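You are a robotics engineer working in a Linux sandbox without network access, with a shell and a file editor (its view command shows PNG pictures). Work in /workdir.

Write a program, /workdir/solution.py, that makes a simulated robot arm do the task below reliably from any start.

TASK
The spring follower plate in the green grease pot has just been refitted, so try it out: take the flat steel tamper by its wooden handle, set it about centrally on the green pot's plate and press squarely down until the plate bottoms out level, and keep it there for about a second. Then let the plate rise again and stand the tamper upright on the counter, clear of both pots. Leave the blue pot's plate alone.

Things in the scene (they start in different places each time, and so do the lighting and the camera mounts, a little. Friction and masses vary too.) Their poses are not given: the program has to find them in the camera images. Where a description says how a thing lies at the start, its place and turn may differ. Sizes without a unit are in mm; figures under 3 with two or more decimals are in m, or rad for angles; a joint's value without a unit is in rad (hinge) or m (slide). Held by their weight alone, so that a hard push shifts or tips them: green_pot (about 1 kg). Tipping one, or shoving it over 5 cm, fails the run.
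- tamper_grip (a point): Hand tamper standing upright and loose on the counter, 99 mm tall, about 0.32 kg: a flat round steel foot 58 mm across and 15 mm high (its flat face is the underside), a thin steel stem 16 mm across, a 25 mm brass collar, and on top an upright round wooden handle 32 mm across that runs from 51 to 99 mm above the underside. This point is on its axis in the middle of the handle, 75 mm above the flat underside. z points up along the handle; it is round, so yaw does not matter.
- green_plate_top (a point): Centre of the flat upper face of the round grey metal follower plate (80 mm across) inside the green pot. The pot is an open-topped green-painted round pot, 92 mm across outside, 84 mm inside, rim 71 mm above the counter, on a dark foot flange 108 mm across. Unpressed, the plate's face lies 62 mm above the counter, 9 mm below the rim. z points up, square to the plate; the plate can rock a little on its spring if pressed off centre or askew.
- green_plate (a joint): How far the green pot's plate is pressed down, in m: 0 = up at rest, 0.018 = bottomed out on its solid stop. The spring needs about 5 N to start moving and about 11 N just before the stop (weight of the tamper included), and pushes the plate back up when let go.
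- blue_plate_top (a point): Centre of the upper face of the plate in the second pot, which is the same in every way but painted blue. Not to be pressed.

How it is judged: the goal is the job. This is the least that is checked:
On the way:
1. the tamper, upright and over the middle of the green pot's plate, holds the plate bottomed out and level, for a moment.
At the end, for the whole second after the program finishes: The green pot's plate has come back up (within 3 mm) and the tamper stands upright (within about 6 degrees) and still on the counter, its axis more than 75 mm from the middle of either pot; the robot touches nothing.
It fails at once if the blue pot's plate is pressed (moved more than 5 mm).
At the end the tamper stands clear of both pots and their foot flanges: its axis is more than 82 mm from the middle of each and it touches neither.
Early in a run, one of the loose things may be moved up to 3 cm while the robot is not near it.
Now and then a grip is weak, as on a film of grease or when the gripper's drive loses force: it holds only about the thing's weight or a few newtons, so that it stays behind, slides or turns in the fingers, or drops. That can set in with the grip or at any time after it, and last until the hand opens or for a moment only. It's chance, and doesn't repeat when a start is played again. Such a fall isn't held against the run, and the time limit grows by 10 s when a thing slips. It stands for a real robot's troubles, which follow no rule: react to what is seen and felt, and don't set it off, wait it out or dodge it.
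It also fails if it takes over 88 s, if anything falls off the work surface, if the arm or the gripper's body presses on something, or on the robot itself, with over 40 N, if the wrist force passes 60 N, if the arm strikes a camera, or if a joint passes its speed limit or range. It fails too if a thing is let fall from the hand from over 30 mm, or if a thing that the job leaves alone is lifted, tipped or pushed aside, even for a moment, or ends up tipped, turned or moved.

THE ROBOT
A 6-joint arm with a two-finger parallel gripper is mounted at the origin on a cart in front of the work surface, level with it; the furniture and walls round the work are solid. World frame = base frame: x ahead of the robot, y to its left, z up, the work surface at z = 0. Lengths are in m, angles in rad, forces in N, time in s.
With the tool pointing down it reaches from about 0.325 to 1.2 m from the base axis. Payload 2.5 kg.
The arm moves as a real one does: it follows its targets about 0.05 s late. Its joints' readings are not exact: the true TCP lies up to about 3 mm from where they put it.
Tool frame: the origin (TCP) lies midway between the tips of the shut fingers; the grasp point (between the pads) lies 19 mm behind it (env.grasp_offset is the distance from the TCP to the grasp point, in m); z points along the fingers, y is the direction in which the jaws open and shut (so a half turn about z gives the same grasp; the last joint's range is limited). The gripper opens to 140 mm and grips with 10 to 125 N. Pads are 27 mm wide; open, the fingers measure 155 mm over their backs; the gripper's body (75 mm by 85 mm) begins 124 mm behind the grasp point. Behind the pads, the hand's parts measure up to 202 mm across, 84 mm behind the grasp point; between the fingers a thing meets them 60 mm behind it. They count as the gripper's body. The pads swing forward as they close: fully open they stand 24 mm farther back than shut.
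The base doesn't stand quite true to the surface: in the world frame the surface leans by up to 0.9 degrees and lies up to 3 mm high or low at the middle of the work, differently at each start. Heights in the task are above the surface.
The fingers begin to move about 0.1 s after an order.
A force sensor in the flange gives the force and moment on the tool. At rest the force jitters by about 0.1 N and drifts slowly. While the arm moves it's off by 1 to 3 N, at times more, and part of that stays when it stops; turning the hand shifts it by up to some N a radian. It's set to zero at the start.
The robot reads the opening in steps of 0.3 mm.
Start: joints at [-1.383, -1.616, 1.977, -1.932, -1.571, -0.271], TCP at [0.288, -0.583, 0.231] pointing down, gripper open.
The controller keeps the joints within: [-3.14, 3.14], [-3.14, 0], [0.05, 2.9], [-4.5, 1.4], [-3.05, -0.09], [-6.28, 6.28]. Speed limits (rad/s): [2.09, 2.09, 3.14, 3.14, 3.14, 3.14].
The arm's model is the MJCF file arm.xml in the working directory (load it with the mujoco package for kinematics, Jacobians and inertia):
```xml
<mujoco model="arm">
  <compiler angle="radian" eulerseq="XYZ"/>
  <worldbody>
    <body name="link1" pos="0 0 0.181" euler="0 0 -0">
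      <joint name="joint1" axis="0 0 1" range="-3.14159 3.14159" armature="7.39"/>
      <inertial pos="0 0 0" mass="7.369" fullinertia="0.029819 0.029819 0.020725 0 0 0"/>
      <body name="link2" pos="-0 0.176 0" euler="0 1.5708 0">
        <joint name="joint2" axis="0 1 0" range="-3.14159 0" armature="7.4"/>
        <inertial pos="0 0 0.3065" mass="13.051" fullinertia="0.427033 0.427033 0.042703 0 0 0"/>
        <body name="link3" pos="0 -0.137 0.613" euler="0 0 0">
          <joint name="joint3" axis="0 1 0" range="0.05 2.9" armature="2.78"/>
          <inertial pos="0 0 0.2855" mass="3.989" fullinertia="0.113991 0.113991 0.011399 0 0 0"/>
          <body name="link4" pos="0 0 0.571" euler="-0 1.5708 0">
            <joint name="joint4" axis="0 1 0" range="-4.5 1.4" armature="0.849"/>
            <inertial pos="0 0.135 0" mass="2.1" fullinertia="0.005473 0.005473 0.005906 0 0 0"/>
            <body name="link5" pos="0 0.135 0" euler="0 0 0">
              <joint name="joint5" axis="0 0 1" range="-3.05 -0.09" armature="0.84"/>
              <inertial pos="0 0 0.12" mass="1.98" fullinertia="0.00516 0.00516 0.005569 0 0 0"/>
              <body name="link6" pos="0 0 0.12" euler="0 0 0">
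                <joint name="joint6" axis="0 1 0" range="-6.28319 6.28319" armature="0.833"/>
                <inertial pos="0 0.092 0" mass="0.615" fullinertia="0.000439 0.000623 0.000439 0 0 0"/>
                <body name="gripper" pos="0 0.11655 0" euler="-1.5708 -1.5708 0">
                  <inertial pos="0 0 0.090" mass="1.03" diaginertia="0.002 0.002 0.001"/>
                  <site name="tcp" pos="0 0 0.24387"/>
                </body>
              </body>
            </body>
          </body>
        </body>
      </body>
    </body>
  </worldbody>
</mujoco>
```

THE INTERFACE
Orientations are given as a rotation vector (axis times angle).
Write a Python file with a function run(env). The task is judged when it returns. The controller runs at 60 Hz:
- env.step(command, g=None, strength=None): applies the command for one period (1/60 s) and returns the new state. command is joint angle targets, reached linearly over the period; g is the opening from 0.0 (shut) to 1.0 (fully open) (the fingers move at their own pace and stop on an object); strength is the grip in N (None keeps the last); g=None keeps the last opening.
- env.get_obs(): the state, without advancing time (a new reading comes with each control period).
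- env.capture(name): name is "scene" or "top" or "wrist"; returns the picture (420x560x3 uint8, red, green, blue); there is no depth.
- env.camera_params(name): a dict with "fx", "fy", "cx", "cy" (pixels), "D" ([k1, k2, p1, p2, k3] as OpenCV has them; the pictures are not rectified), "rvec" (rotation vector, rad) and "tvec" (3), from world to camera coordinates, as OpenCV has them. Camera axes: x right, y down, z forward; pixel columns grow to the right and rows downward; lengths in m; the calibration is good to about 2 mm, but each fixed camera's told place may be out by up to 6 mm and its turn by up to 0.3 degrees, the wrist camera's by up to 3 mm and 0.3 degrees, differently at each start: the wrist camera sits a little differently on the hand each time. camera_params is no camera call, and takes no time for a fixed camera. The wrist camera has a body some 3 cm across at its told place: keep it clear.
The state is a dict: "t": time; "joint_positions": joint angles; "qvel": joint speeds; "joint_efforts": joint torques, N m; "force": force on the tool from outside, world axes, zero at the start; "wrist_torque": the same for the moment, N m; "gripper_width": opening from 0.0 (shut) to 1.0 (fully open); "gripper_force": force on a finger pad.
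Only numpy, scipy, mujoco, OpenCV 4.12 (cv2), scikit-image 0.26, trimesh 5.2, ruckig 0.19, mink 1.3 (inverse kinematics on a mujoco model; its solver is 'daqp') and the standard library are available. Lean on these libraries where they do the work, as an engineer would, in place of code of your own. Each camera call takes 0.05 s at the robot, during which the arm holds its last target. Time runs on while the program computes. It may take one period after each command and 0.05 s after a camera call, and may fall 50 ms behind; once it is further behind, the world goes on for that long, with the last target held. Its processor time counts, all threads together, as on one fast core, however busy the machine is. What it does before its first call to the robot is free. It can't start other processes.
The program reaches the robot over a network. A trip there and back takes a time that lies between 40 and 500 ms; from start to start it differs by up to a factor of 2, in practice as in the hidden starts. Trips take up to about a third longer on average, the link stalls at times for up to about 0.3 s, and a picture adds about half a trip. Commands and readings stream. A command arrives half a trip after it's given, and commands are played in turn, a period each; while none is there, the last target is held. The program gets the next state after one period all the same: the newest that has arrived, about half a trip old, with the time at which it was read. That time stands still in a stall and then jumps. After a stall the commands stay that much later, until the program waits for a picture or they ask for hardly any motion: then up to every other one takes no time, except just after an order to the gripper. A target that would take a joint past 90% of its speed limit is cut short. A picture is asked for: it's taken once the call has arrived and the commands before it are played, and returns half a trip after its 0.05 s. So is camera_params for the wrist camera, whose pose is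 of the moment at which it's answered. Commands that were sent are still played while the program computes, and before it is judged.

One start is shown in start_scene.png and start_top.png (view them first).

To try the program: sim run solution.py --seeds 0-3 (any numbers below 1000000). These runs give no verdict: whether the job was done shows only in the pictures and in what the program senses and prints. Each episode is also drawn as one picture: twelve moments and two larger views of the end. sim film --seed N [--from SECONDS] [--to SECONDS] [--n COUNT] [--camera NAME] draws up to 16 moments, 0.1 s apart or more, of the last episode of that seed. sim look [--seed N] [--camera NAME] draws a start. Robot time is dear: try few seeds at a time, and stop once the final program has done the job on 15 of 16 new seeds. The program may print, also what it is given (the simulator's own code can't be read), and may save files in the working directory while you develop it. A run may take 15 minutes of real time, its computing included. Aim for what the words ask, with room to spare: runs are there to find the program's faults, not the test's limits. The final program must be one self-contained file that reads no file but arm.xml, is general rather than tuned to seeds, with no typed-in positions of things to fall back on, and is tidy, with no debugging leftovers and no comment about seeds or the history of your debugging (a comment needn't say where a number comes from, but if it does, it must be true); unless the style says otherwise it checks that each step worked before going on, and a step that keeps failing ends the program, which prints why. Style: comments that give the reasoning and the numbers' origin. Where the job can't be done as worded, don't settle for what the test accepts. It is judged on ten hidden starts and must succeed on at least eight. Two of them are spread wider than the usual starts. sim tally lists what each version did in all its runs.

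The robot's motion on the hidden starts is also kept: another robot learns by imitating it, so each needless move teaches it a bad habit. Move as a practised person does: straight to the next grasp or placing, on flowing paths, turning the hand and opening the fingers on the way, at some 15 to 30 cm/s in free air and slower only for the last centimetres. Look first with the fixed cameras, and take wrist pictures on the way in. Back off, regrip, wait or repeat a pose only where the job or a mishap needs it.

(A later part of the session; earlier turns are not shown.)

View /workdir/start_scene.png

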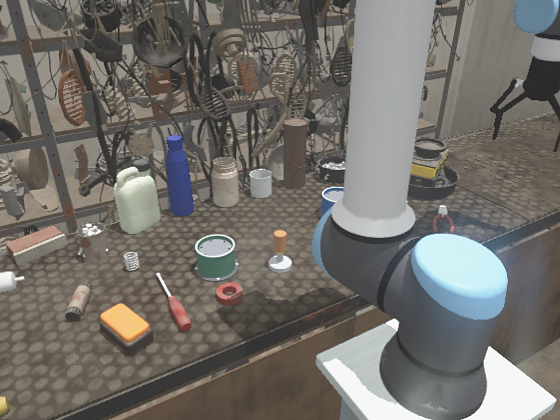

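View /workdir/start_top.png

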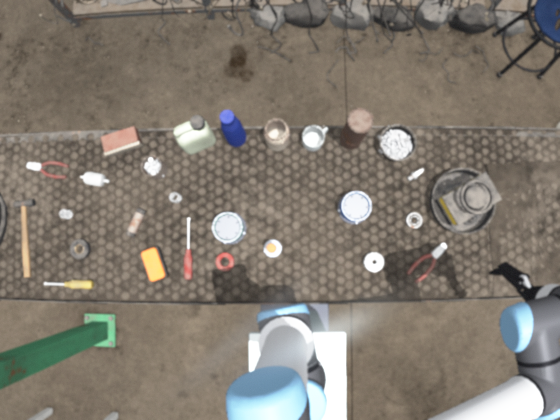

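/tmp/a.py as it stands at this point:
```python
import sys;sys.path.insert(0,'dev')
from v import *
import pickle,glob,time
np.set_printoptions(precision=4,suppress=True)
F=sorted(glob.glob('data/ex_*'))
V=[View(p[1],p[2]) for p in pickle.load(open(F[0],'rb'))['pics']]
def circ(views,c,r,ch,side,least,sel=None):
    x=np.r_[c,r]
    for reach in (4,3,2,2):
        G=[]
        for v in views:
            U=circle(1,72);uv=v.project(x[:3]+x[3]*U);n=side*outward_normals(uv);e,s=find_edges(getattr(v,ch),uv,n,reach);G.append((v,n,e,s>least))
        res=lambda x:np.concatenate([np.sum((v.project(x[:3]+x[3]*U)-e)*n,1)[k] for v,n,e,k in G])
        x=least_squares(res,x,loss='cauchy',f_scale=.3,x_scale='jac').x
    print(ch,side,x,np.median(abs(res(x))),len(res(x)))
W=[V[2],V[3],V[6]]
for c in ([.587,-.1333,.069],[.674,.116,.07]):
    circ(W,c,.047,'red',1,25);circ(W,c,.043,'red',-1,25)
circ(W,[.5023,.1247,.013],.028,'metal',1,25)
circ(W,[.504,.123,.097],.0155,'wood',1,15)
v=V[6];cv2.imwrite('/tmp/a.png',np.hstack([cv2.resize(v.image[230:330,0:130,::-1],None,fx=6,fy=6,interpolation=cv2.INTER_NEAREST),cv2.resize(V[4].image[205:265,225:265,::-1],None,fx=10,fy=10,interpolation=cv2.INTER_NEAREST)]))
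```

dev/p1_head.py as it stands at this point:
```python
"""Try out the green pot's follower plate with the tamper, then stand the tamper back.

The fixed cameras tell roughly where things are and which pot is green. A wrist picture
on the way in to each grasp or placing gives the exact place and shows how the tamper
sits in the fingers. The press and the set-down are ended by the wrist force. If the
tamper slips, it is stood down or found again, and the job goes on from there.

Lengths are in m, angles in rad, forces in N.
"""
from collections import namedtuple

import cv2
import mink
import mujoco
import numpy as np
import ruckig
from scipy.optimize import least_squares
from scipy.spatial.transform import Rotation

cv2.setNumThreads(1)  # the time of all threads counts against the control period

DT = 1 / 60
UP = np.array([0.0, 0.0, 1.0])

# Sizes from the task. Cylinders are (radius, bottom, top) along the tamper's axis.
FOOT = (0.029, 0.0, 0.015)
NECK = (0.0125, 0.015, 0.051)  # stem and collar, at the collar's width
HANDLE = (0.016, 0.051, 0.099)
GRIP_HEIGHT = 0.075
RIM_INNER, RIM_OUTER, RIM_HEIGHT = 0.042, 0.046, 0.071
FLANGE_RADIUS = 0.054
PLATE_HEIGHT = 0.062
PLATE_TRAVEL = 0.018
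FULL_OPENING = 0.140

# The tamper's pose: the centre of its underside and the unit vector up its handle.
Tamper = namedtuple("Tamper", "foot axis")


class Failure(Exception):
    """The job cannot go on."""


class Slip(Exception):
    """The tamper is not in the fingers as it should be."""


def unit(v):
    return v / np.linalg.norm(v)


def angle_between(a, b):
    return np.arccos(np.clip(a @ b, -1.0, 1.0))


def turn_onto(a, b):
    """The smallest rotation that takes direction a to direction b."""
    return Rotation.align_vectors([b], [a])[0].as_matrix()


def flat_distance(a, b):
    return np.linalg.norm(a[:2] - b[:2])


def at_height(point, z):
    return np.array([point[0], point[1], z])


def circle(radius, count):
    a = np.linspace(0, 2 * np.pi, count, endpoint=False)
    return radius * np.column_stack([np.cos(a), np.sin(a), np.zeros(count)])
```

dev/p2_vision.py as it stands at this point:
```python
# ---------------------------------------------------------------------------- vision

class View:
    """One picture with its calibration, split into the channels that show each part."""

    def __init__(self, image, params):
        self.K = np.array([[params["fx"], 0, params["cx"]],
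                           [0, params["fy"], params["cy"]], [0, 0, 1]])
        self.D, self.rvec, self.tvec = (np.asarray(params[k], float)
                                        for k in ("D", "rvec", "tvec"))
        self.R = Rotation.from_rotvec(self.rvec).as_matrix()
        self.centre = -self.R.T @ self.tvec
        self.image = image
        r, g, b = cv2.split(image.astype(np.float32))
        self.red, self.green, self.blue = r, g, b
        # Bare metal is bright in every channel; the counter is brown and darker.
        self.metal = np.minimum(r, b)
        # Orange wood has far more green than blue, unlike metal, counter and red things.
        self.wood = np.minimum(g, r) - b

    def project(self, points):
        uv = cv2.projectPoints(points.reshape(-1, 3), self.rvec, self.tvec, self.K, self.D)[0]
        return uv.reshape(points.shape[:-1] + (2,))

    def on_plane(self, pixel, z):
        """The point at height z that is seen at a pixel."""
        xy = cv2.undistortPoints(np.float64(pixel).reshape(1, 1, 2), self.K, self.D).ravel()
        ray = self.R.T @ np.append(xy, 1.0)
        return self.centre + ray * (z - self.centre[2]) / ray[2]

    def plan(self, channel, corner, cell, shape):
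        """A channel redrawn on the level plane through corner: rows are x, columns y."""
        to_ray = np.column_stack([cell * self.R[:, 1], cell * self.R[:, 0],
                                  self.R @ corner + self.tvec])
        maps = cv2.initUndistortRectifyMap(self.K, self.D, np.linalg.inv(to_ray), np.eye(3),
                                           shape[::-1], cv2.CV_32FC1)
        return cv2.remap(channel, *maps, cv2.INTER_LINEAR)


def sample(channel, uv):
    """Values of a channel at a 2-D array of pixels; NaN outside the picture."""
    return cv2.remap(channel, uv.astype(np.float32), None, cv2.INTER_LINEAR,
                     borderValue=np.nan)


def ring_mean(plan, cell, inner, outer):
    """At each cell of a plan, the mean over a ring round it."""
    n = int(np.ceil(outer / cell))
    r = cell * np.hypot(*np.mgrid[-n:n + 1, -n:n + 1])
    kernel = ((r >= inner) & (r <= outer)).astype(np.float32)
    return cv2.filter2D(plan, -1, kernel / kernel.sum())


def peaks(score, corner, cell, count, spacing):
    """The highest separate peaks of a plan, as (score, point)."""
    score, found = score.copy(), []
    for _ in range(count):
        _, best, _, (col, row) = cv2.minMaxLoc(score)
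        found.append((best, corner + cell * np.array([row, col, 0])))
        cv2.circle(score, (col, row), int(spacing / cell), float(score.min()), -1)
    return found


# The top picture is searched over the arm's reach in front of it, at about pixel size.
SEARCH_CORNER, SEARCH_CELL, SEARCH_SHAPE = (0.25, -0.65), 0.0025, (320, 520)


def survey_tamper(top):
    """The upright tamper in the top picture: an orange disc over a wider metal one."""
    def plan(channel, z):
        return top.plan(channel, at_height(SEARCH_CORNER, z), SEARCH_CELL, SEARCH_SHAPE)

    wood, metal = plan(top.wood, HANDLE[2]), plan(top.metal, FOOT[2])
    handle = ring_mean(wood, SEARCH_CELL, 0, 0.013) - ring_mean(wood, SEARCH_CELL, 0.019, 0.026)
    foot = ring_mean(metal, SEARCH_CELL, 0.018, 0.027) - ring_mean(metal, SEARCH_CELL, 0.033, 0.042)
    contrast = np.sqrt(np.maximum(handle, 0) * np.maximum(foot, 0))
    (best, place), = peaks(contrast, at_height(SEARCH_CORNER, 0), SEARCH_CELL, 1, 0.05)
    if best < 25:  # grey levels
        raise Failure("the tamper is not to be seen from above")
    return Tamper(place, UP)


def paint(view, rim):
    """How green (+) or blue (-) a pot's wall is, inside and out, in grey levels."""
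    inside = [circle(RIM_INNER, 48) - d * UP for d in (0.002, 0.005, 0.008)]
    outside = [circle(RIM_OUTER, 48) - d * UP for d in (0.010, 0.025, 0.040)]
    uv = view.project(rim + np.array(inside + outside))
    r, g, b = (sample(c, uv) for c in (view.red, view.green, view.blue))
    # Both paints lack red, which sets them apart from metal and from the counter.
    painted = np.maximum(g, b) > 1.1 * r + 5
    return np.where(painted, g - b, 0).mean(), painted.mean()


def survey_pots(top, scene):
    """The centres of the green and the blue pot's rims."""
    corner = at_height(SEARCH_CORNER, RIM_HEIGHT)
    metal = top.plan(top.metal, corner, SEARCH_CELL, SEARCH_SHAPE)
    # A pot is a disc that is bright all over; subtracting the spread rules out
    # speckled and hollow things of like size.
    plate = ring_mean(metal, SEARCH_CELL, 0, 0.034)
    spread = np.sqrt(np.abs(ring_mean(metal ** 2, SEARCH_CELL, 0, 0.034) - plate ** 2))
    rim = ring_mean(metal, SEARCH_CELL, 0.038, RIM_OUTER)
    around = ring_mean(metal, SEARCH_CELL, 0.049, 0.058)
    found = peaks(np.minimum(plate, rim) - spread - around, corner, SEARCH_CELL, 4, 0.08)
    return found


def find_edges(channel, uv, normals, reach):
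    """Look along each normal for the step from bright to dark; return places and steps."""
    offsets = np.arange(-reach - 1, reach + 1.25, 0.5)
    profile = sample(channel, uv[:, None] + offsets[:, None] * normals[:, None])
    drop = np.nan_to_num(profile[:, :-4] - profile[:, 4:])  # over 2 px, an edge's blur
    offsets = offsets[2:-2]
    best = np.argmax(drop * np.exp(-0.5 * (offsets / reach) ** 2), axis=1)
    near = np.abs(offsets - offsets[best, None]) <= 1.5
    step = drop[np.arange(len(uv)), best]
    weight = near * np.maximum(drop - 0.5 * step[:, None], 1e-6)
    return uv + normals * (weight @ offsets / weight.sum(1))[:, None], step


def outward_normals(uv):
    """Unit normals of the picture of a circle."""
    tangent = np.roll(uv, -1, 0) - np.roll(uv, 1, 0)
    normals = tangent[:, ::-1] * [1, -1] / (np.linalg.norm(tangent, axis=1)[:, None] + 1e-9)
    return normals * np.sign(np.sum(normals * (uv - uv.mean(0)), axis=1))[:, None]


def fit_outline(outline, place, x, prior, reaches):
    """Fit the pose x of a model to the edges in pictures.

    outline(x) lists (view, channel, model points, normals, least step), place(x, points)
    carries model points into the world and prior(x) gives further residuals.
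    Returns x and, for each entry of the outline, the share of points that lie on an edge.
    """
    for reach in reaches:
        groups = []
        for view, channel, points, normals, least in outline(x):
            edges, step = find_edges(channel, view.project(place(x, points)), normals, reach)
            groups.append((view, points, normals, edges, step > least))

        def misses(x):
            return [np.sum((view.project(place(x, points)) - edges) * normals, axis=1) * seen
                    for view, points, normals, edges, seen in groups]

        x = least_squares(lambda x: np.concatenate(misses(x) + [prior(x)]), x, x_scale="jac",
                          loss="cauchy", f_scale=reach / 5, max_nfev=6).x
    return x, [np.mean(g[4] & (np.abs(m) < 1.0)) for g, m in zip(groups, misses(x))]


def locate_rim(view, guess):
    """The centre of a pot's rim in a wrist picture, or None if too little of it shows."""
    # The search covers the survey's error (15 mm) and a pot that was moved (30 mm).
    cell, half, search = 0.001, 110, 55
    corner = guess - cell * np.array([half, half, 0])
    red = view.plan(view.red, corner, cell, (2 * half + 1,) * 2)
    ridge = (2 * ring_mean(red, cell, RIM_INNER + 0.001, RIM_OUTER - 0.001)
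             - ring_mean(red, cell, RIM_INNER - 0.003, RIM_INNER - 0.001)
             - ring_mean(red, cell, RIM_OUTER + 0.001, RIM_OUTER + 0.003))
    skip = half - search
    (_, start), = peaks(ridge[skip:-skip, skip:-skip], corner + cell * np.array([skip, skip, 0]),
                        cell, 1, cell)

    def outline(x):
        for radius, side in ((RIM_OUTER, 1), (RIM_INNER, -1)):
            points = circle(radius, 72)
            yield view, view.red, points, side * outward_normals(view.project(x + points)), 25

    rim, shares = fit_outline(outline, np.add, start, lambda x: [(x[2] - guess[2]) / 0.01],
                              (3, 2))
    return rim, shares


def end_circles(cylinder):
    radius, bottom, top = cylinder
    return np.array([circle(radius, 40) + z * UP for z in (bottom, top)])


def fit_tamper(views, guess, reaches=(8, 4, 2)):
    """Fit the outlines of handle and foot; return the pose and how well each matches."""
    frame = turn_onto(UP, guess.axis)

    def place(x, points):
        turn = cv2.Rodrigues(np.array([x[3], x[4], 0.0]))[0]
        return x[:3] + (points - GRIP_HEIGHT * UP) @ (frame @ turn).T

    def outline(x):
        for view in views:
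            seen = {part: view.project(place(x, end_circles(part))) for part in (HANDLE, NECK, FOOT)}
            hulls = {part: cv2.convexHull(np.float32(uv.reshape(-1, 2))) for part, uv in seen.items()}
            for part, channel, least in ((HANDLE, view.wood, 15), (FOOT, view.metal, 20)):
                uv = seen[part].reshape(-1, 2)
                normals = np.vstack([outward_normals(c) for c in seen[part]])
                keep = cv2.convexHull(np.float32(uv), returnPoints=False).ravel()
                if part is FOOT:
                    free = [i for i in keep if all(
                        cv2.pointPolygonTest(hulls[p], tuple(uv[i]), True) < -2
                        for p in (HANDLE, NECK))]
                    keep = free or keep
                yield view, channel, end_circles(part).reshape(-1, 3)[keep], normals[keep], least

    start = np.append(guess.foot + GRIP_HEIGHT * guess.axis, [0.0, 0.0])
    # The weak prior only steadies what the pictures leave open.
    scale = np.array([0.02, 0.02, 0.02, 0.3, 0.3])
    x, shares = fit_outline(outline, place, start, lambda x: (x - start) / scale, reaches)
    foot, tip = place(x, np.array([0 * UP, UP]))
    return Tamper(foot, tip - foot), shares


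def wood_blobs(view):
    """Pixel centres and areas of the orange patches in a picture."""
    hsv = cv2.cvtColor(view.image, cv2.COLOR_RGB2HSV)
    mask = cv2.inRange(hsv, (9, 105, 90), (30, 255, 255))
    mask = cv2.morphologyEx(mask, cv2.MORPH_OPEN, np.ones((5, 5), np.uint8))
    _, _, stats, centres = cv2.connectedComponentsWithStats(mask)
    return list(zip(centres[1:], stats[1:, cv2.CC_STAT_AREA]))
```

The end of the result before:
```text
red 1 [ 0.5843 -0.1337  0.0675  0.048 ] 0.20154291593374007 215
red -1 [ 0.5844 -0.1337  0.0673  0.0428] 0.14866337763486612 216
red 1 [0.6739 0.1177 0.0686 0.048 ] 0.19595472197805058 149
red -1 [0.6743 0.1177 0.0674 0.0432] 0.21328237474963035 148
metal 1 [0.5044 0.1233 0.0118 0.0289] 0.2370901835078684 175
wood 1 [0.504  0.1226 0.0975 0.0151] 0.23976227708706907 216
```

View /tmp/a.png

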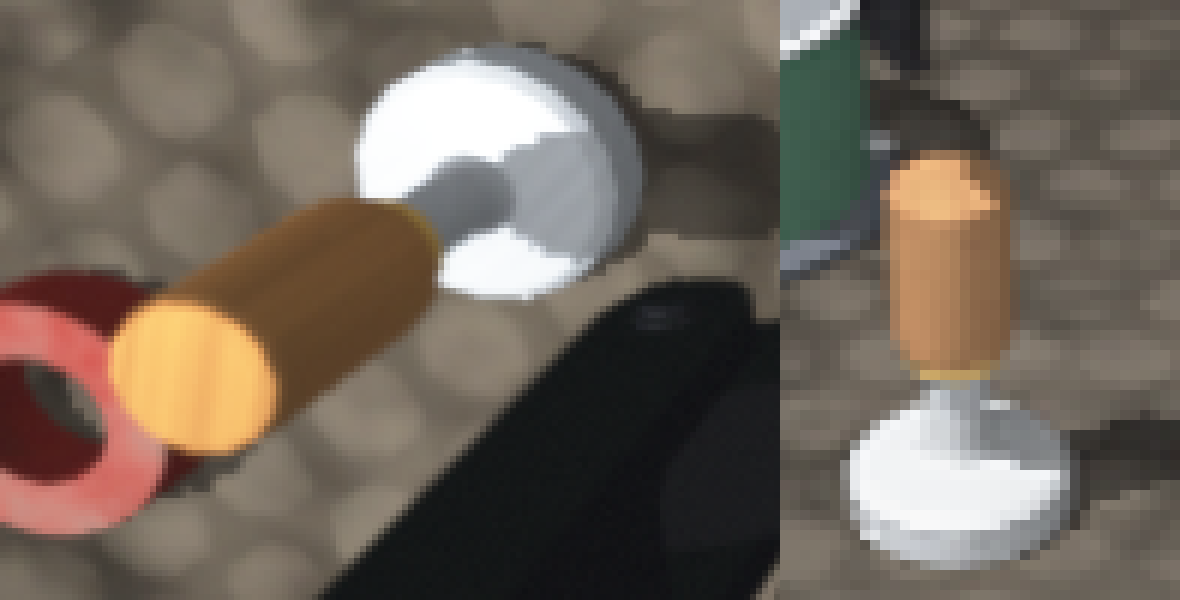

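```bash
cd /workdir; python - <<'E'
import re
s=open('dev/p1_head.py').read()
a=s.index('# Sizes from the task.');b=s.index("# The tamper's pose")
s=s[:a]+'''# Sizes from the task.
FOOT_RADIUS, FOOT_HEIGHT = 0.029, 0.015
HANDLE_WIDTH, TAMPER_HEIGHT = 0.032, 0.099
GRIP_HEIGHT = 0.075
BORE_RADIUS, WALL_RADIUS, RIM_HEIGHT = 0.042, 0.046, 0.071
FLANGE_RADIUS = 0.054
PLATE_HEIGHT, PLATE_TRAVEL = 0.062, 0.018
FULL_OPENING = 0.140

# Outlines as the wrist camera sees them, measured in its pictures. The tamper's parts
# are pairs of circles (radius, height): the foot is chamfered, the handle rounded off.
FOOT = ((0.029, 0.0), (0.029, 0.012))
NECK = ((0.009, 0.015), (0.0125, 0.051))
HANDLE = ((0.0157, 0.058), (0.0154, 0.099))
LIP_INNER, LIP_OUTER = 0.043, 0.048  # the bright lip on a pot's rim

'''+s[b:]
open('dev/p1_head.py','w').write(s)
s=open('dev/p2_vision.py').read()
s=s.replace('plan(top.wood, HANDLE[2]), plan(top.metal, FOOT[2])','plan(top.wood, TAMPER_HEIGHT), plan(top.metal, FOOT_HEIGHT)')
s=s.replace('inside = [circle(RIM_INNER','inside = [circle(BORE_RADIUS').replace('outside = [circle(RIM_OUTER','outside = [circle(WALL_RADIUS').replace('RIM_INNER','LIP_INNER').replace('RIM_OUTER','LIP_OUTER')
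s=s.replace('''def end_circles(cylinder):
    radius, bottom, top = cylinder
    return np.array([circle(radius, 40) + z * UP for z in (bottom, top)])''','''def end_circles(part):
    return np.array([circle(radius, 40) + z * UP for radius, z in part])''')
s=s.replace('''        # Orange wood''','''        # Steel is a colder grey than the counter, also where it lies in shade.
        self.steel = 255 * (b - r) / (b + r + 20)
        # Orange wood''').replace('(FOOT, view.metal, 20)','(FOOT, view.steel, 10)')
open('dev/p2_vision.py','w').write(s)
E
cat > dev/p3_motion.py <<'E'
# ---------------------------------------------------------------------------- motion

TRAVEL_SPEED = 0.28
ACCELERATION, JERK = 0.8, 6.0  # gentle: under a tenth of g on the carried tamper
TURN_RADIUS = 0.2  # a turn of the hand is paced like an arc of this radius


def pointing_down(yaw):
    """Hand orientation with the fingers down and the wrist camera towards yaw."""
    return Rotation.from_euler("xz", [np.pi, yaw]).as_matrix()


class Arm:
    """Streams tool poses to the robot and keeps its newest readings."""

    def __init__(self, env):
        self.env = env
        model = mujoco.MjModel.from_xml_path("arm.xml")
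        self.target = mink.Configuration(model)
        self.actual = mink.Configuration(model)
        self.task = mink.FrameTask("tcp", "site", position_cost=1.0, orientation_cost=1.0)
        self.forces = []
        self.read(env.get_obs())
        self.target.update(self.state["joint_positions"])
        self.p, self.R = self.tcp(self.target)  # the commanded pose

    @staticmethod
    def tcp(configuration):
        pose = configuration.get_transform_frame_to_world("tcp", "site")
        return pose.translation(), pose.rotation().as_matrix()

    def read(self, state):
        self.state = state
        self.actual.update(state["joint_positions"])
        self.p_seen, self.R_seen = self.tcp(self.actual)
        self.opening = state["gripper_width"] * FULL_OPENING
        self.forces = self.forces[-2:] + [state["force"]]
        self.force = np.mean(self.forces, axis=0)

    def step(self, p=None, R=None, opening=None, strength=None):
        """One control period; without a pose the arm stays where it is."""
        if p is not None:
            self.p, self.R = p, R
            self.task.set_target(mink.SE3.from_rotation_and_translation(mink.SO3.from_matrix(R), p))
            for _ in range(2):
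                velocity = mink.solve_ik(self.target, [self.task], DT, "daqp", damping=1e-6)
                self.target.integrate_inplace(velocity, DT)
            if np.linalg.norm(self.tcp(self.target)[0] - p) > 0.002:
                raise Failure(f"the point {p.round(3)} is out of reach")
        g = None if opening is None else opening / FULL_OPENING
        self.read(self.env.step(self.target.q, g, strength))

    def look(self, name):
        image = self.env.capture(name)
        view = View(image, self.env.camera_params(name))
        self.read(self.env.get_obs())
        return view


class Move:
    """Travel from the commanded pose through waypoints, with rounded corners.

    The hand turns to R on the way, between the given shares of the path. The caller
    advances it period by period, so that goal and speed can follow what is felt.
    """

    def __init__(self, arm, waypoints, R=None, rounding=0.04, turn_between=(0.0, 1.0)):
        self.arm, self.R0, self.turn_between = arm, arm.R, turn_between
        self.turn = Rotation.from_matrix((arm.R if R is None else R) @ arm.R.T).as_rotvec()
        corners = [arm.p] + list(waypoints)
        points = [arm.p]
        u = np.linspace(0, 1, 60)[:, None]
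        for i in range(1, len(corners) - 1):
            b, ends = corners[i], []
            for j in (i - 1, i + 1):
                leg = corners[j] - b
                share = 1.0 if j in (0, len(corners) - 1) else 0.5
                ends.append(b + leg * min(share, rounding / (np.linalg.norm(leg) + 1e-9)))
            points.extend((1 - u) ** 2 * ends[0] + 2 * u * (1 - u) * b + u ** 2 * ends[1])
        self.points = np.array(points + [corners[-1]])
        self.along = np.append(0, np.cumsum(np.linalg.norm(np.diff(self.points, axis=0), axis=1)))
        swing = TURN_RADIUS * np.linalg.norm(self.turn) / np.diff(turn_between)[0]
        self.length = max(self.along[-1], swing, 1e-6)
        self.along *= self.length / max(self.along[-1], 1e-9)
        self.s, self.done = 0.0, False
        self.planner = ruckig.Ruckig(1, DT)
        self.now, self.next = ruckig.InputParameter(1), ruckig.OutputParameter(1)
        self.now.max_acceleration, self.now.max_jerk = [ACCELERATION], [JERK]

    def advance(self, speed=TRAVEL_SPEED, goal=None, opening=None):
        self.now.target_position = [self.length if goal is None else goal]
        self.now.max_velocity = [speed]
        self.done = self.planner.update(self.now, self.next) == ruckig.Result.Finished
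        self.next.pass_to_input(self.now)
        self.s = self.next.new_position[0]
        p = np.array([np.interp(self.s, self.along, c) for c in self.points.T])
        u = np.interp(self.s / self.length, self.turn_between, (0, 1))
        turned = Rotation.from_rotvec(self.turn * u * u * (3 - 2 * u)).as_matrix()
        self.arm.step(p, turned @ self.R0, opening)

    def halt(self):
        """Brake smoothly along the path."""
        self.now.control_interface = ruckig.ControlInterface.Velocity
        self.done = False
        while not self.done:
            self.advance()

    def at_level(self, z):
        """How far along the path its final, vertical descent passes the height z."""
        return self.length - (z - self.points[-1, 2])

    def slowing(self, s, speed):
        """A speed limit that comes down to `speed` at the place s along the path."""
        return min(TRAVEL_SPEED, np.sqrt(speed ** 2 + 0.3 * max(s - self.s - 0.002, 0)))


E
cat > dev/log.py <<'E'

import pickle as _pk, time as _tm
class _Log:
    def __init__(s,env): s.e=env; s.grasp_offset=env.grasp_offset; s.pics=[]; s.log=[]
    def step(s,q,g=None,strength=None):
        o=s.e.step(q,g,strength); s.log.append((np.array(q),g,o)); return o
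    def get_obs(s): return s.e.get_obs()
    def capture(s,n):
        im=s.e.capture(n); s.pics.append([n,im,None,s.e.get_obs()]); return im
    def camera_params(s,n):
        c=s.e.camera_params(n)
        if s.pics: s.pics[-1][2]=c
        return c
_run=run
def run(env):
    np.set_printoptions(precision=4,suppress=True)
    L=_Log(env)
    try: _run(L)
    finally:
        f=f'data/r_{_tm.time_ns()//1000}.pkl'; _pk.dump(dict(pics=L.pics,log=L.log),open(f,'wb')); print(f)
E
cat > dev/t1.py <<'E'
def run(env):
    arm=Arm(env); top=arm.look('top'); scene=arm.look('scene')
    T=survey_tamper(top); P=[p for s,p in survey_pots(top,scene)]
    green=max(P,key=lambda p:paint(scene,p)[0]+paint(top,p)[0]); print(T,green)
    def go(w,R=None,opening=None,**k):
        m=Move(arm,w,R,**k)
        while not m.done: m.advance(opening=opening)
    def wait(t,**k):
        for _ in range(int(t*60)): arm.step(**k)
    go([at_height(T.foot,.16)],pointing_down(0),.07)
    v=arm.look('wrist')
    b=min(wood_blobs(v),key=lambda b:flat_distance(v.on_plane(b[0],.075),T.foot))
    T,sh=fit_tamper([v],Tamper(at_height(v.on_plane(b[0],.08),0),UP)); print(T,sh)
    g=T.foot+.075*T.axis; g=v.on_plane(v.project(g),.075)
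    go([at_height(g,.13),at_height(g,.056)])
    wait(1.0,opening=0,strength=25); print(arm.opening,arm.state)
    h=.056+.071+.04
    go([at_height(g,h),at_height(green,h)],rounding=.06)
    v=arm.look('wrist'); rim,sh=locate_rim(v,green); print(rim,sh)
    print(fit_tamper([v],Tamper(arm.p-.056*UP,UP)),arm.p)
    m=Move(arm,[at_height(rim,h-.015),at_height(rim,.08)]); f0=arm.force[2]
    while not m.done and arm.force[2]-f0<18:
        m.advance(m.slowing(m.at_level(.128),.01 if arm.p[2]>.108 else .002))
    m.halt(); wait(1.5); arm.look('wrist'); arm.look('scene')
    go([at_height(rim,h),at_height(g,h),at_height(g,.10)],rounding=.04)
    v=arm.look('wrist');print(fit_tamper([v],Tamper(arm.p-.056*UP,UP)),arm.p)
    m=Move(arm,[at_height(g,.05)]); f0=arm.force[2]
    while not m.done and arm.force[2]-f0<15:
        m.advance(m.slowing(m.at_level(.058),.002))
    m.halt(); wait(.5); wait(.8,opening=.07)
    go([at_height(g,.16)]); arm.look('wrist')
E
cat dev/p1_head.py dev/p2_vision.py dev/p3_motion.py dev/t1.py dev/log.py > dev/try.py; sim run dev/try.py --seeds 2-3
cat > dev/plot.py <<'E'
import sys,pickle,numpy as np,cv2,mujoco
m=mujoco.MjModel.from_xml_path('arm.xml');D=mujoco.MjData(m)
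def fk(q):
    D.qpos[:]=q;mujoco.mj_kinematics(m,D);return D.site_xpos[0].copy()
def load(f):
    d=pickle.load(open(f,'rb'));L=d['log']
    return d,dict(t=np.array([l[2]['t'] for l in L]),c=np.array([fk(l[0]) for l in L]),p=np.array([fk(l[2]['joint_positions']) for l in L]),F=np.array([l[2]['force'] for l in L]),M=np.array([l[2]['wrist_torque'] for l in L]),w=np.array([l[2]['gripper_width']*140 for l in L]),gf=np.array([l[2]['gripper_force'] for l in L]))
def panel(t,Y,name,H=190,W=1400):
    im=np.full((H,W,3),255,'u1');Y=np.array(Y);lo,hi=Y.min(),Y.max()+1e-9
    X=50+(t-t[0])/(t[-1]-t[0])*(W-60)
    for s in range(int(t[0])+1,int(t[-1])+1):
        x=int(50+(s-t[0])/(t[-1]-t[0])*(W-60));cv2.line(im,(x,0),(x,H),(225,)*3);cv2.putText(im,str(s),(x,H-2),0,.35,0)
    for v in np.linspace(lo,hi,5):
        y=int(H-12-(v-lo)/(hi-lo)*(H-24));cv2.line(im,(50,y),(W,y),(225,)*3);cv2.putText(im,f'{v:.3g}',(0,y),0,.4,0)
    for y,c in zip(Y,[(0,0,220),(0,150,0),(220,0,0)]): cv2.polylines(im,[np.int32(np.c_[X,H-12-(y-lo)/(hi-lo)*(H-24)])],False,c,1,cv2.LINE_AA)
    cv2.putText(im,name,(60,14),0,.5,0);return im
if __name__=='__main__':
    d,a=load(sys.argv[1]);t=a['t']
    sp=np.r_[0,np.linalg.norm(np.diff(a['c'],axis=0),axis=1)*60]
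    cv2.imwrite('/tmp/plot.png',np.vstack([panel(t,[a['c'][:,2],a['p'][:,2]],'z'),panel(t,[sp],'speed'),panel(t,a['F'].T,'F',300),panel(t,a['M'].T,'M'),panel(t,[a['w'],a['gf']],'w gf')]))
    P=[p[1][...,::-1].copy() for p in d['pics'] if p[0]=='wrist' or len(sys.argv)>2]
    P+=[P[0]*0]*(-len(P)%3)
    cv2.imwrite('/tmp/pics.png',np.vstack([np.hstack(P[i:i+3]) for i in range(0,len(P),3)]))
E
python dev/plot.py $(ls data/r_* | tail -1)
```

```text
seed 2: ran (28.55 s, 0.06 s of it while the program computed)
  peaks (forces smoothed over 0.04 s; joint_speed as a share of its limit): {'wrist_N': 21.45, 'joint_speed': 0.31}
  printed:
    Tamper(foot=array([0.5, 0.1, 0. ]), axis=array([0., 0., 1.])) [0.6825 0.125  0.071 ]
    Tamper(foot=array([0.5039, 0.1231, 0.0003]), axis=array([ 0.0106, -0.011 ,  0.9999])) [np.float64(0.8571428571428571), np.float64(1.0)]
    0.031003999999999997 {'t': 6.3667, 'joint_positions': array([-0.104 , -1.6721,  2.3869, -2.2861, -1.5707, -0.104 ]), 'qvel': array([ 0.0004, -0.0006, -0.0012,  0.0008, -0.0007, -0.    ]), 'joint_efforts': array([ -0.2831, -25.7267, -35.1692,  -3.8805,  -0.2133,  -0.0152]), 'force': array([-0.1719,  1.4131,  3.4434]), 'wrist_torque': array([ 0.2072, -0.0361,  0.0106]), 'gripper_force': 24.588539600372314, 'gripper_width': 0.22145714285714282}
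    [0.6731 0.1192 0.0698] [np.float64(0.6666666666666666), np.float64(0.6666666666666666)]
    (Tamper(foot=array([0.6836, 0.1263, 0.1048]), axis=array([-0.0447, -0.0126,  0.9989])), [np.float64(0.8095238095238095), np.float64(0.06451612903225806)]) [0.6825 0.125  0.167 ]
    (Tamper(foot=array([0.503 , 0.1222, 0.0428]), axis=array([ 0.0152, -0.0068,  0.9999])), [np.float64(0.8571428571428571), np.float64(0.84375)]) [0.5046 0.1223 0.1   ]
    data/r_1799214053636307.pkl
seed 3: ran (22.19 s, 0.07 s of it while the program computed)
  peaks (forces smoothed over 0.04 s; joint_speed as a share of its limit): {'wrist_N': 41.38, 'joint_speed': 0.26}
  printed:
    Tamper(foot=array([ 0.5275, -0.1   ,  0.    ]), axis=array([0., 0., 1.])) [ 0.66   -0.2125  0.071 ]
    Tamper(foot=array([ 0.5288, -0.0978, -0.    ]), axis=array([ 0.0005, -0.0098,  1.    ])) [np.float64(1.0), np.float64(1.0)]
    0.031003999999999997 {'t': 5.7167, 'joint_positions': array([-0.5137, -1.637 ,  2.3562, -2.2903, -1.5708, -0.5137]), 'qvel': array([ 0.0004, -0.0005, -0.0002,  0.0004,  0.    ,  0.0006]), 'joint_efforts': array([  0.1927, -30.224 , -35.2408,  -3.8784,  -0.0758,  -0.0143]), 'force': array([-0.756 , -0.248 ,  1.4581]), 'wrist_torque': array([-0.0406, -0.1085, -0.0054]), 'gripper_force': 24.718189537525177, 'gripper_width': 0.22145714285714282}
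    [ 0.6383 -0.2077  0.069 ] [np.float64(0.6388888888888888), np.float64(0.4861111111111111)]
    (Tamper(foot=array([ 0.6636, -0.2125,  0.0923]), axis=array([-0.1073,  0.017 ,  0.9941])), [np.float64(0.9285714285714286), np.float64(0.0625)]) [ 0.66   -0.2125  0.167 ]
    (Tamper(foot=array([ 0.5288, -0.098 ,  0.0351]), axis=array([-0.006, -0.006,  1.   ])), [np.float64(0.8809523809523809), np.float64(0.84375)]) [ 0.5288 -0.0986  0.1   ]
    data/r_1799214044103969.pkl
seed 2 drawn, picture: /workdir/pics/film_6_2.png
seed 3 drawn, picture: /workdir/pics/film_6_3.png
2 run
```

View /tmp/plot.png

View /tmp/pics.png

```bash
cd /workdir; cat > /tmp/a.py <<'E'
import sys,glob;sys.path.insert(0,'dev')
from plot import *
np.set_printoptions(precision=2,suppress=True,linewidth=200)
for f in sorted(glob.glob('data/r_*')):
    d,a=load(f);print(f)
    k=np.where((a['c'][:,2]<.126)&(a['p'][:,0]>.62))[0]
    for i in k[::12]: print(f"{a['t'][i]:.2f} c {a['c'][i,2]*1e3:.2f} p {a['p'][i,2]*1e3:.2f}",a['F'][i],a['M'][i],round(a['w'][i],1),round(a['gf'][i],1))
E
python /tmp/a.py
```

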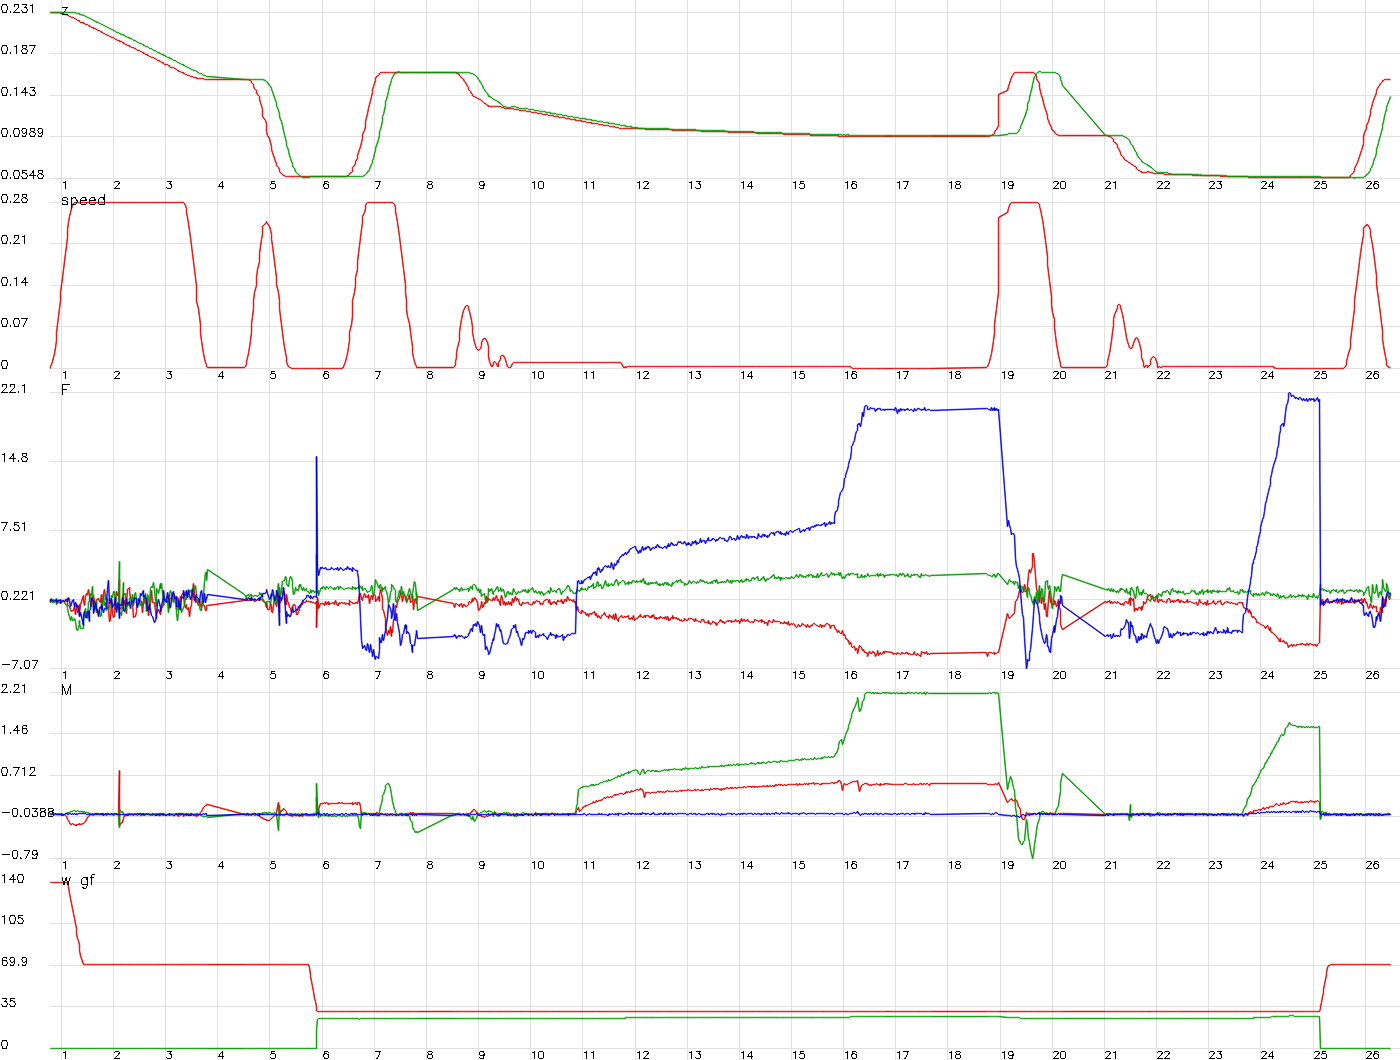

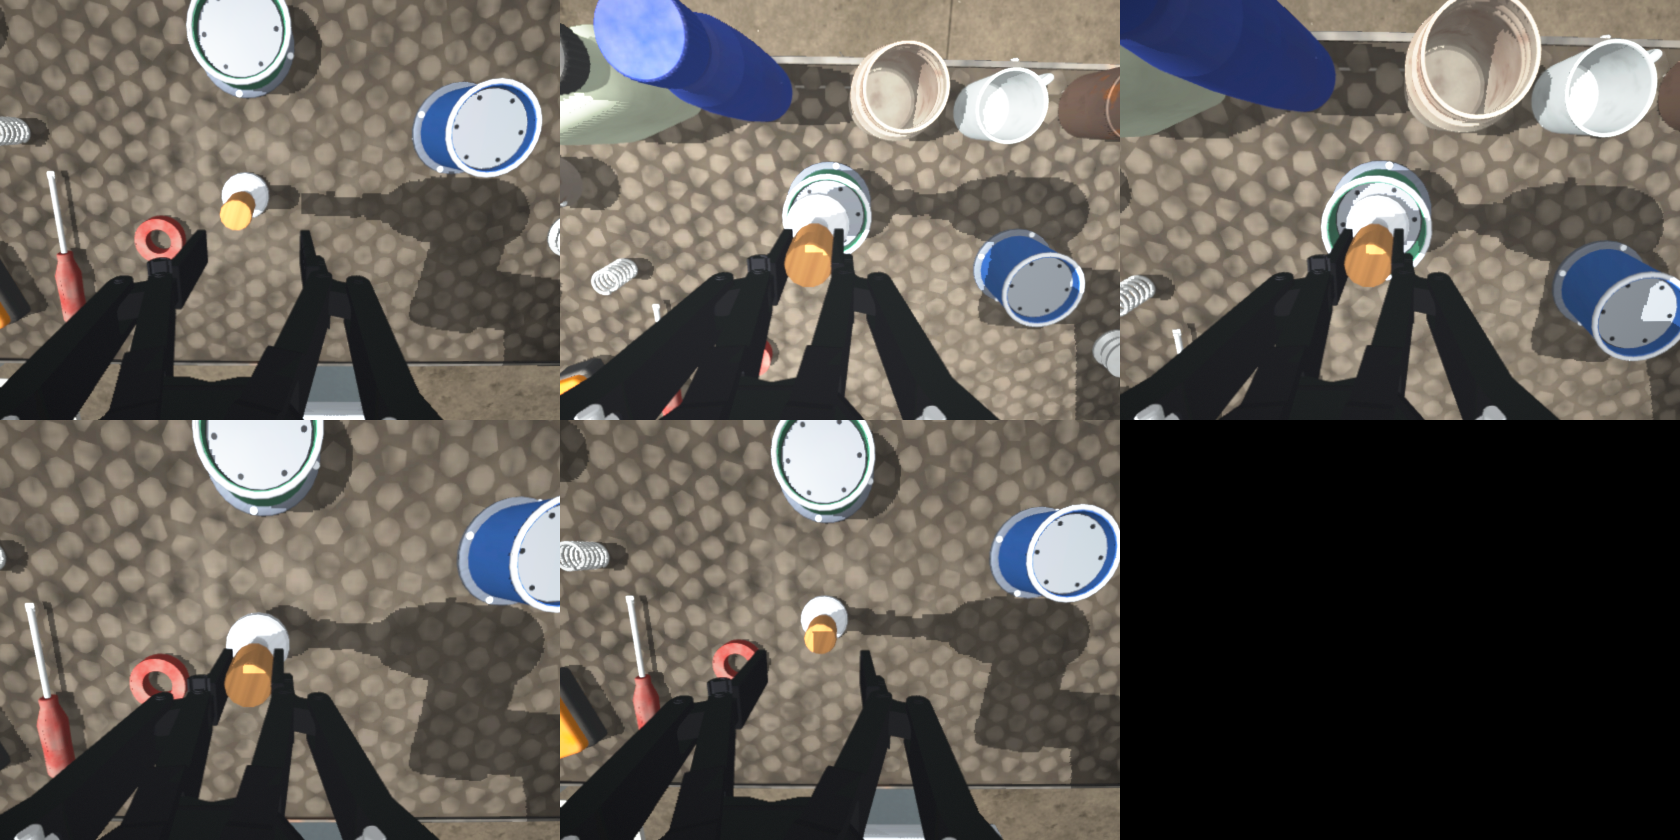

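```text
data/r_1799214044103969.pkl
9.15 c 125.84 p 128.30 [-0.96 -0.01 -3.22] [0.02 0.   0.  ] 30.7 28.6
9.37 c 123.86 p 126.39 [-1.5   0.27 -3.25] [ 0.02 -0.    0.  ] 30.7 28.6
9.56 c 121.86 p 124.83 [-1.7   0.84  2.64] [ 0.52  0.31 -0.01] 30.7 29.1
9.77 c 119.87 p 122.96 [-1.27  1.29  2.97] [ 0.5   0.17 -0.  ] 30.7 29.1
9.97 c 117.87 p 121.08 [-1.09  1.02  3.16] [0.56 0.09 0.01] 30.7 29.2
10.17 c 115.87 p 119.17 [-0.87  1.63  4.  ] [ 0.61  0.   -0.  ] 30.7 29.3
10.36 c 113.87 p 117.28 [-1.11  1.22  4.59] [ 0.68 -0.03 -0.01] 30.7 29.3
10.57 c 111.87 p 115.27 [-1.1   2.13  5.24] [ 0.75 -0.05 -0.01] 30.7 29.4
10.76 c 109.87 p 113.40 [-0.95  2.07  5.45] [ 0.83 -0.05 -0.02] 30.7 29.4
10.97 c 107.87 p 111.41 [-1.02  2.31  6.69] [ 0.9  -0.01 -0.01] 30.7 29.5
11.17 c 107.40 p 109.46 [-0.99  2.46  7.21] [ 0.98  0.02 -0.02] 30.7 29.6
11.37 c 107.00 p 108.03 [-1.03  2.58  7.64] [ 1.01 -0.01 -0.01] 30.7 29.6
11.56 c 106.60 p 107.82 [-1.22  2.53  7.5 ] [ 1.06  0.04 -0.01] 30.7 29.6
11.77 c 106.20 p 107.37 [-1.3   2.35  7.74] [ 1.08  0.05 -0.01] 30.7 29.6
11.97 c 105.80 p 107.01 [-1.25  2.57  7.82] [ 1.09  0.06 -0.01] 30.7 29.6
12.16 c 105.40 p 106.88 [-2.18  3.67 12.75] [1.54 0.43 0.  ] 30.7 30.1
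12.36 c 105.33 p 106.79 [-2.82  4.89 17.75] [ 2.01  0.83 -0.  ] 30.7 30.5
12.57 c 105.33 p 106.69 [-3.73  5.41 19.95] [ 2.24  1.07 -0.  ] 30.7 30.7
12.77 c 105.33 p 106.72 [-3.61  5.45 19.92] [2.25 1.07 0.  ] 30.7 30.7
12.97 c 105.33 p 106.70 [-3.91  5.44 19.49] [2.24 1.06 0.  ] 30.7 30.7
13.17 c 105.33 p 106.71 [-3.75  5.4  19.85] [2.24 1.07 0.01] 30.7 30.7
13.35 c 105.33 p 106.70 [-3.54  5.32 20.  ] [ 2.25  1.06 -0.01] 30.7 30.7
13.57 c 105.33 p 106.69 [-3.83  5.54 19.73] [ 2.26  1.07 -0.01] 30.7 30.7
14.82 c 105.36 p 106.71 [-3.66  5.68 19.79] [2.24 1.05 0.01] 30.7 30.7
15.03 c 117.03 p 106.70 [-3.79  5.53 19.58] [2.26 1.06 0.  ] 30.7 30.7
data/r_1799214053636307.pkl
9.92 c 125.92 p 128.30 [-0.17  0.92 -3.32] [ 0.   -0.01  0.01] 31.0 24.6
10.12 c 123.92 p 126.48 [ 0.08  0.87 -3.86] [ 0.01  0.   -0.02] 31.0 24.6
10.32 c 121.92 p 124.48 [ 0.18  1.04 -4.05] [ 0.02 -0.   -0.  ] 31.0 24.6
10.50 c 119.92 p 122.65 [-0.23  1.09 -3.51] [-0. -0. -0.] 31.0 24.6
10.72 c 117.92 p 120.45 [ 0.31  1.62 -3.58] [-0.01  0.01 -0.01] 31.0 24.6
10.90 c 115.92 p 118.71 [-0.61  1.18  2.05] [0.09 0.28 0.  ] 31.0 25.0
11.12 c 113.92 p 116.87 [-1.65  1.55  2.48] [0.17 0.51 0.  ] 31.0 25.1
11.31 c 111.92 p 115.09 [-1.5   1.55  3.59] [0.25 0.55 0.01] 31.0 25.1
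11.52 c 109.92 p 113.08 [-1.45  1.66  3.55] [0.3  0.62 0.02] 31.0 25.2
11.71 c 107.92 p 111.19 [-1.73  1.93  4.48] [0.37 0.69 0.02] 31.0 25.2
11.90 c 107.45 p 109.32 [-1.91  1.96  5.41] [0.4  0.76 0.02] 31.0 25.3
12.11 c 107.05 p 107.80 [-1.64  2.16  5.17] [0.44 0.74 0.01] 31.0 25.3
12.31 c 106.65 p 107.52 [-1.56  1.86  5.46] [0.4  0.77 0.02] 31.0 25.4
12.52 c 106.25 p 107.11 [-1.68  1.76  5.65] [0.42 0.79 0.01] 31.0 25.4
12.72 c 105.85 p 106.74 [-1.82  1.91  6.02] [0.42 0.81 0.01] 31.0 25.4
12.92 c 105.45 p 106.34 [-2.16  1.99  6.05] [0.43 0.83 0.02] 31.0 25.4
13.12 c 105.05 p 105.94 [-2.    2.06  6.09] [0.44 0.84 0.01] 31.0 25.4
13.32 c 104.65 p 105.57 [-1.99  2.15  6.38] [ 0.44  0.85 -0.  ] 31.0 25.4
13.51 c 104.25 p 105.20 [-2.2   2.19  6.63] [0.47 0.87 0.01] 31.0 25.4
13.71 c 103.85 p 104.80 [-2.39  2.11  6.61] [ 0.45  0.86 -0.01] 31.0 25.4
13.91 c 103.45 p 104.40 [-2.2   2.17  6.62] [0.48 0.9  0.02] 31.0 25.4
14.12 c 103.05 p 103.95 [-2.1   2.29  6.57] [0.49 0.91 0.01] 31.0 25.5
14.31 c 102.65 p 103.62 [-1.9   2.35  6.67] [0.51 0.91 0.01] 31.0 25.5
14.50 c 102.25 p 103.25 [-2.23  2.1   6.95] [0.51 0.92 0.02] 31.0 25.5
14.70 c 101.85 p 102.88 [-2.11  2.46  7.3 ] [0.53 0.96 0.03] 31.0 25.5
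14.92 c 101.45 p 102.43 [-2.46  2.42  7.19] [0.55 0.96 0.01] 31.0 25.5
15.12 c 101.05 p 102.06 [-2.71  2.65  7.52] [0.53 0.99 0.01] 31.0 25.5
15.32 c 100.65 p 101.67 [-2.64  2.63  7.73] [0.54 0.99 0.01] 31.0 25.5
15.52 c 100.25 p 101.23 [-2.63  2.51  8.12] [0.55 1.01 0.01] 31.0 25.5
15.72 c 99.85 p 100.86 [-2.45  2.53  8.16] [0.56 1.04 0.02] 31.0 25.6
15.91 c 99.45 p 100.60 [-3.14  3.03 10.55] [0.59 1.24 0.01] 31.0 25.8
16.11 c 99.05 p 100.47 [-4.54  2.66 14.85] [0.56 1.65 0.01] 31.0 26.1
16.32 c 99.01 p 100.37 [-4.8   2.45 18.48] [ 0.47  1.89 -0.02] 31.0 26.5
16.51 c 99.01 p 100.33 [-5.53  2.72 20.48] [0.54 2.2  0.02] 31.0 26.6
16.71 c 99.01 p 100.35 [-5.5   2.72 20.28] [0.56 2.2  0.02] 31.0 26.6
16.79 c 99.01 p 100.36 [-5.37  2.67 20.2 ] [0.56 2.2  0.01] 31.0 26.6
17.10 c 99.01 p 100.35 [-5.54  2.75 20.19] [0.54 2.2  0.01] 31.0 26.6
17.32 c 99.01 p 100.38 [-5.63  2.69 20.19] [0.53 2.2  0.01] 31.0 26.6
17.50 c 99.01 p 100.32 [-5.37  2.7  20.2 ] [0.54 2.19 0.01] 31.0 26.6
18.78 c 99.14 p 100.34 [-5.46  2.71 20.25] [0.54 2.19 0.02] 31.0 26.6
18.97 c 113.05 p 100.33 [-5.42  2.92 20.21] [ 0.57  2.19 -0.  ] 31.0 26.6
```

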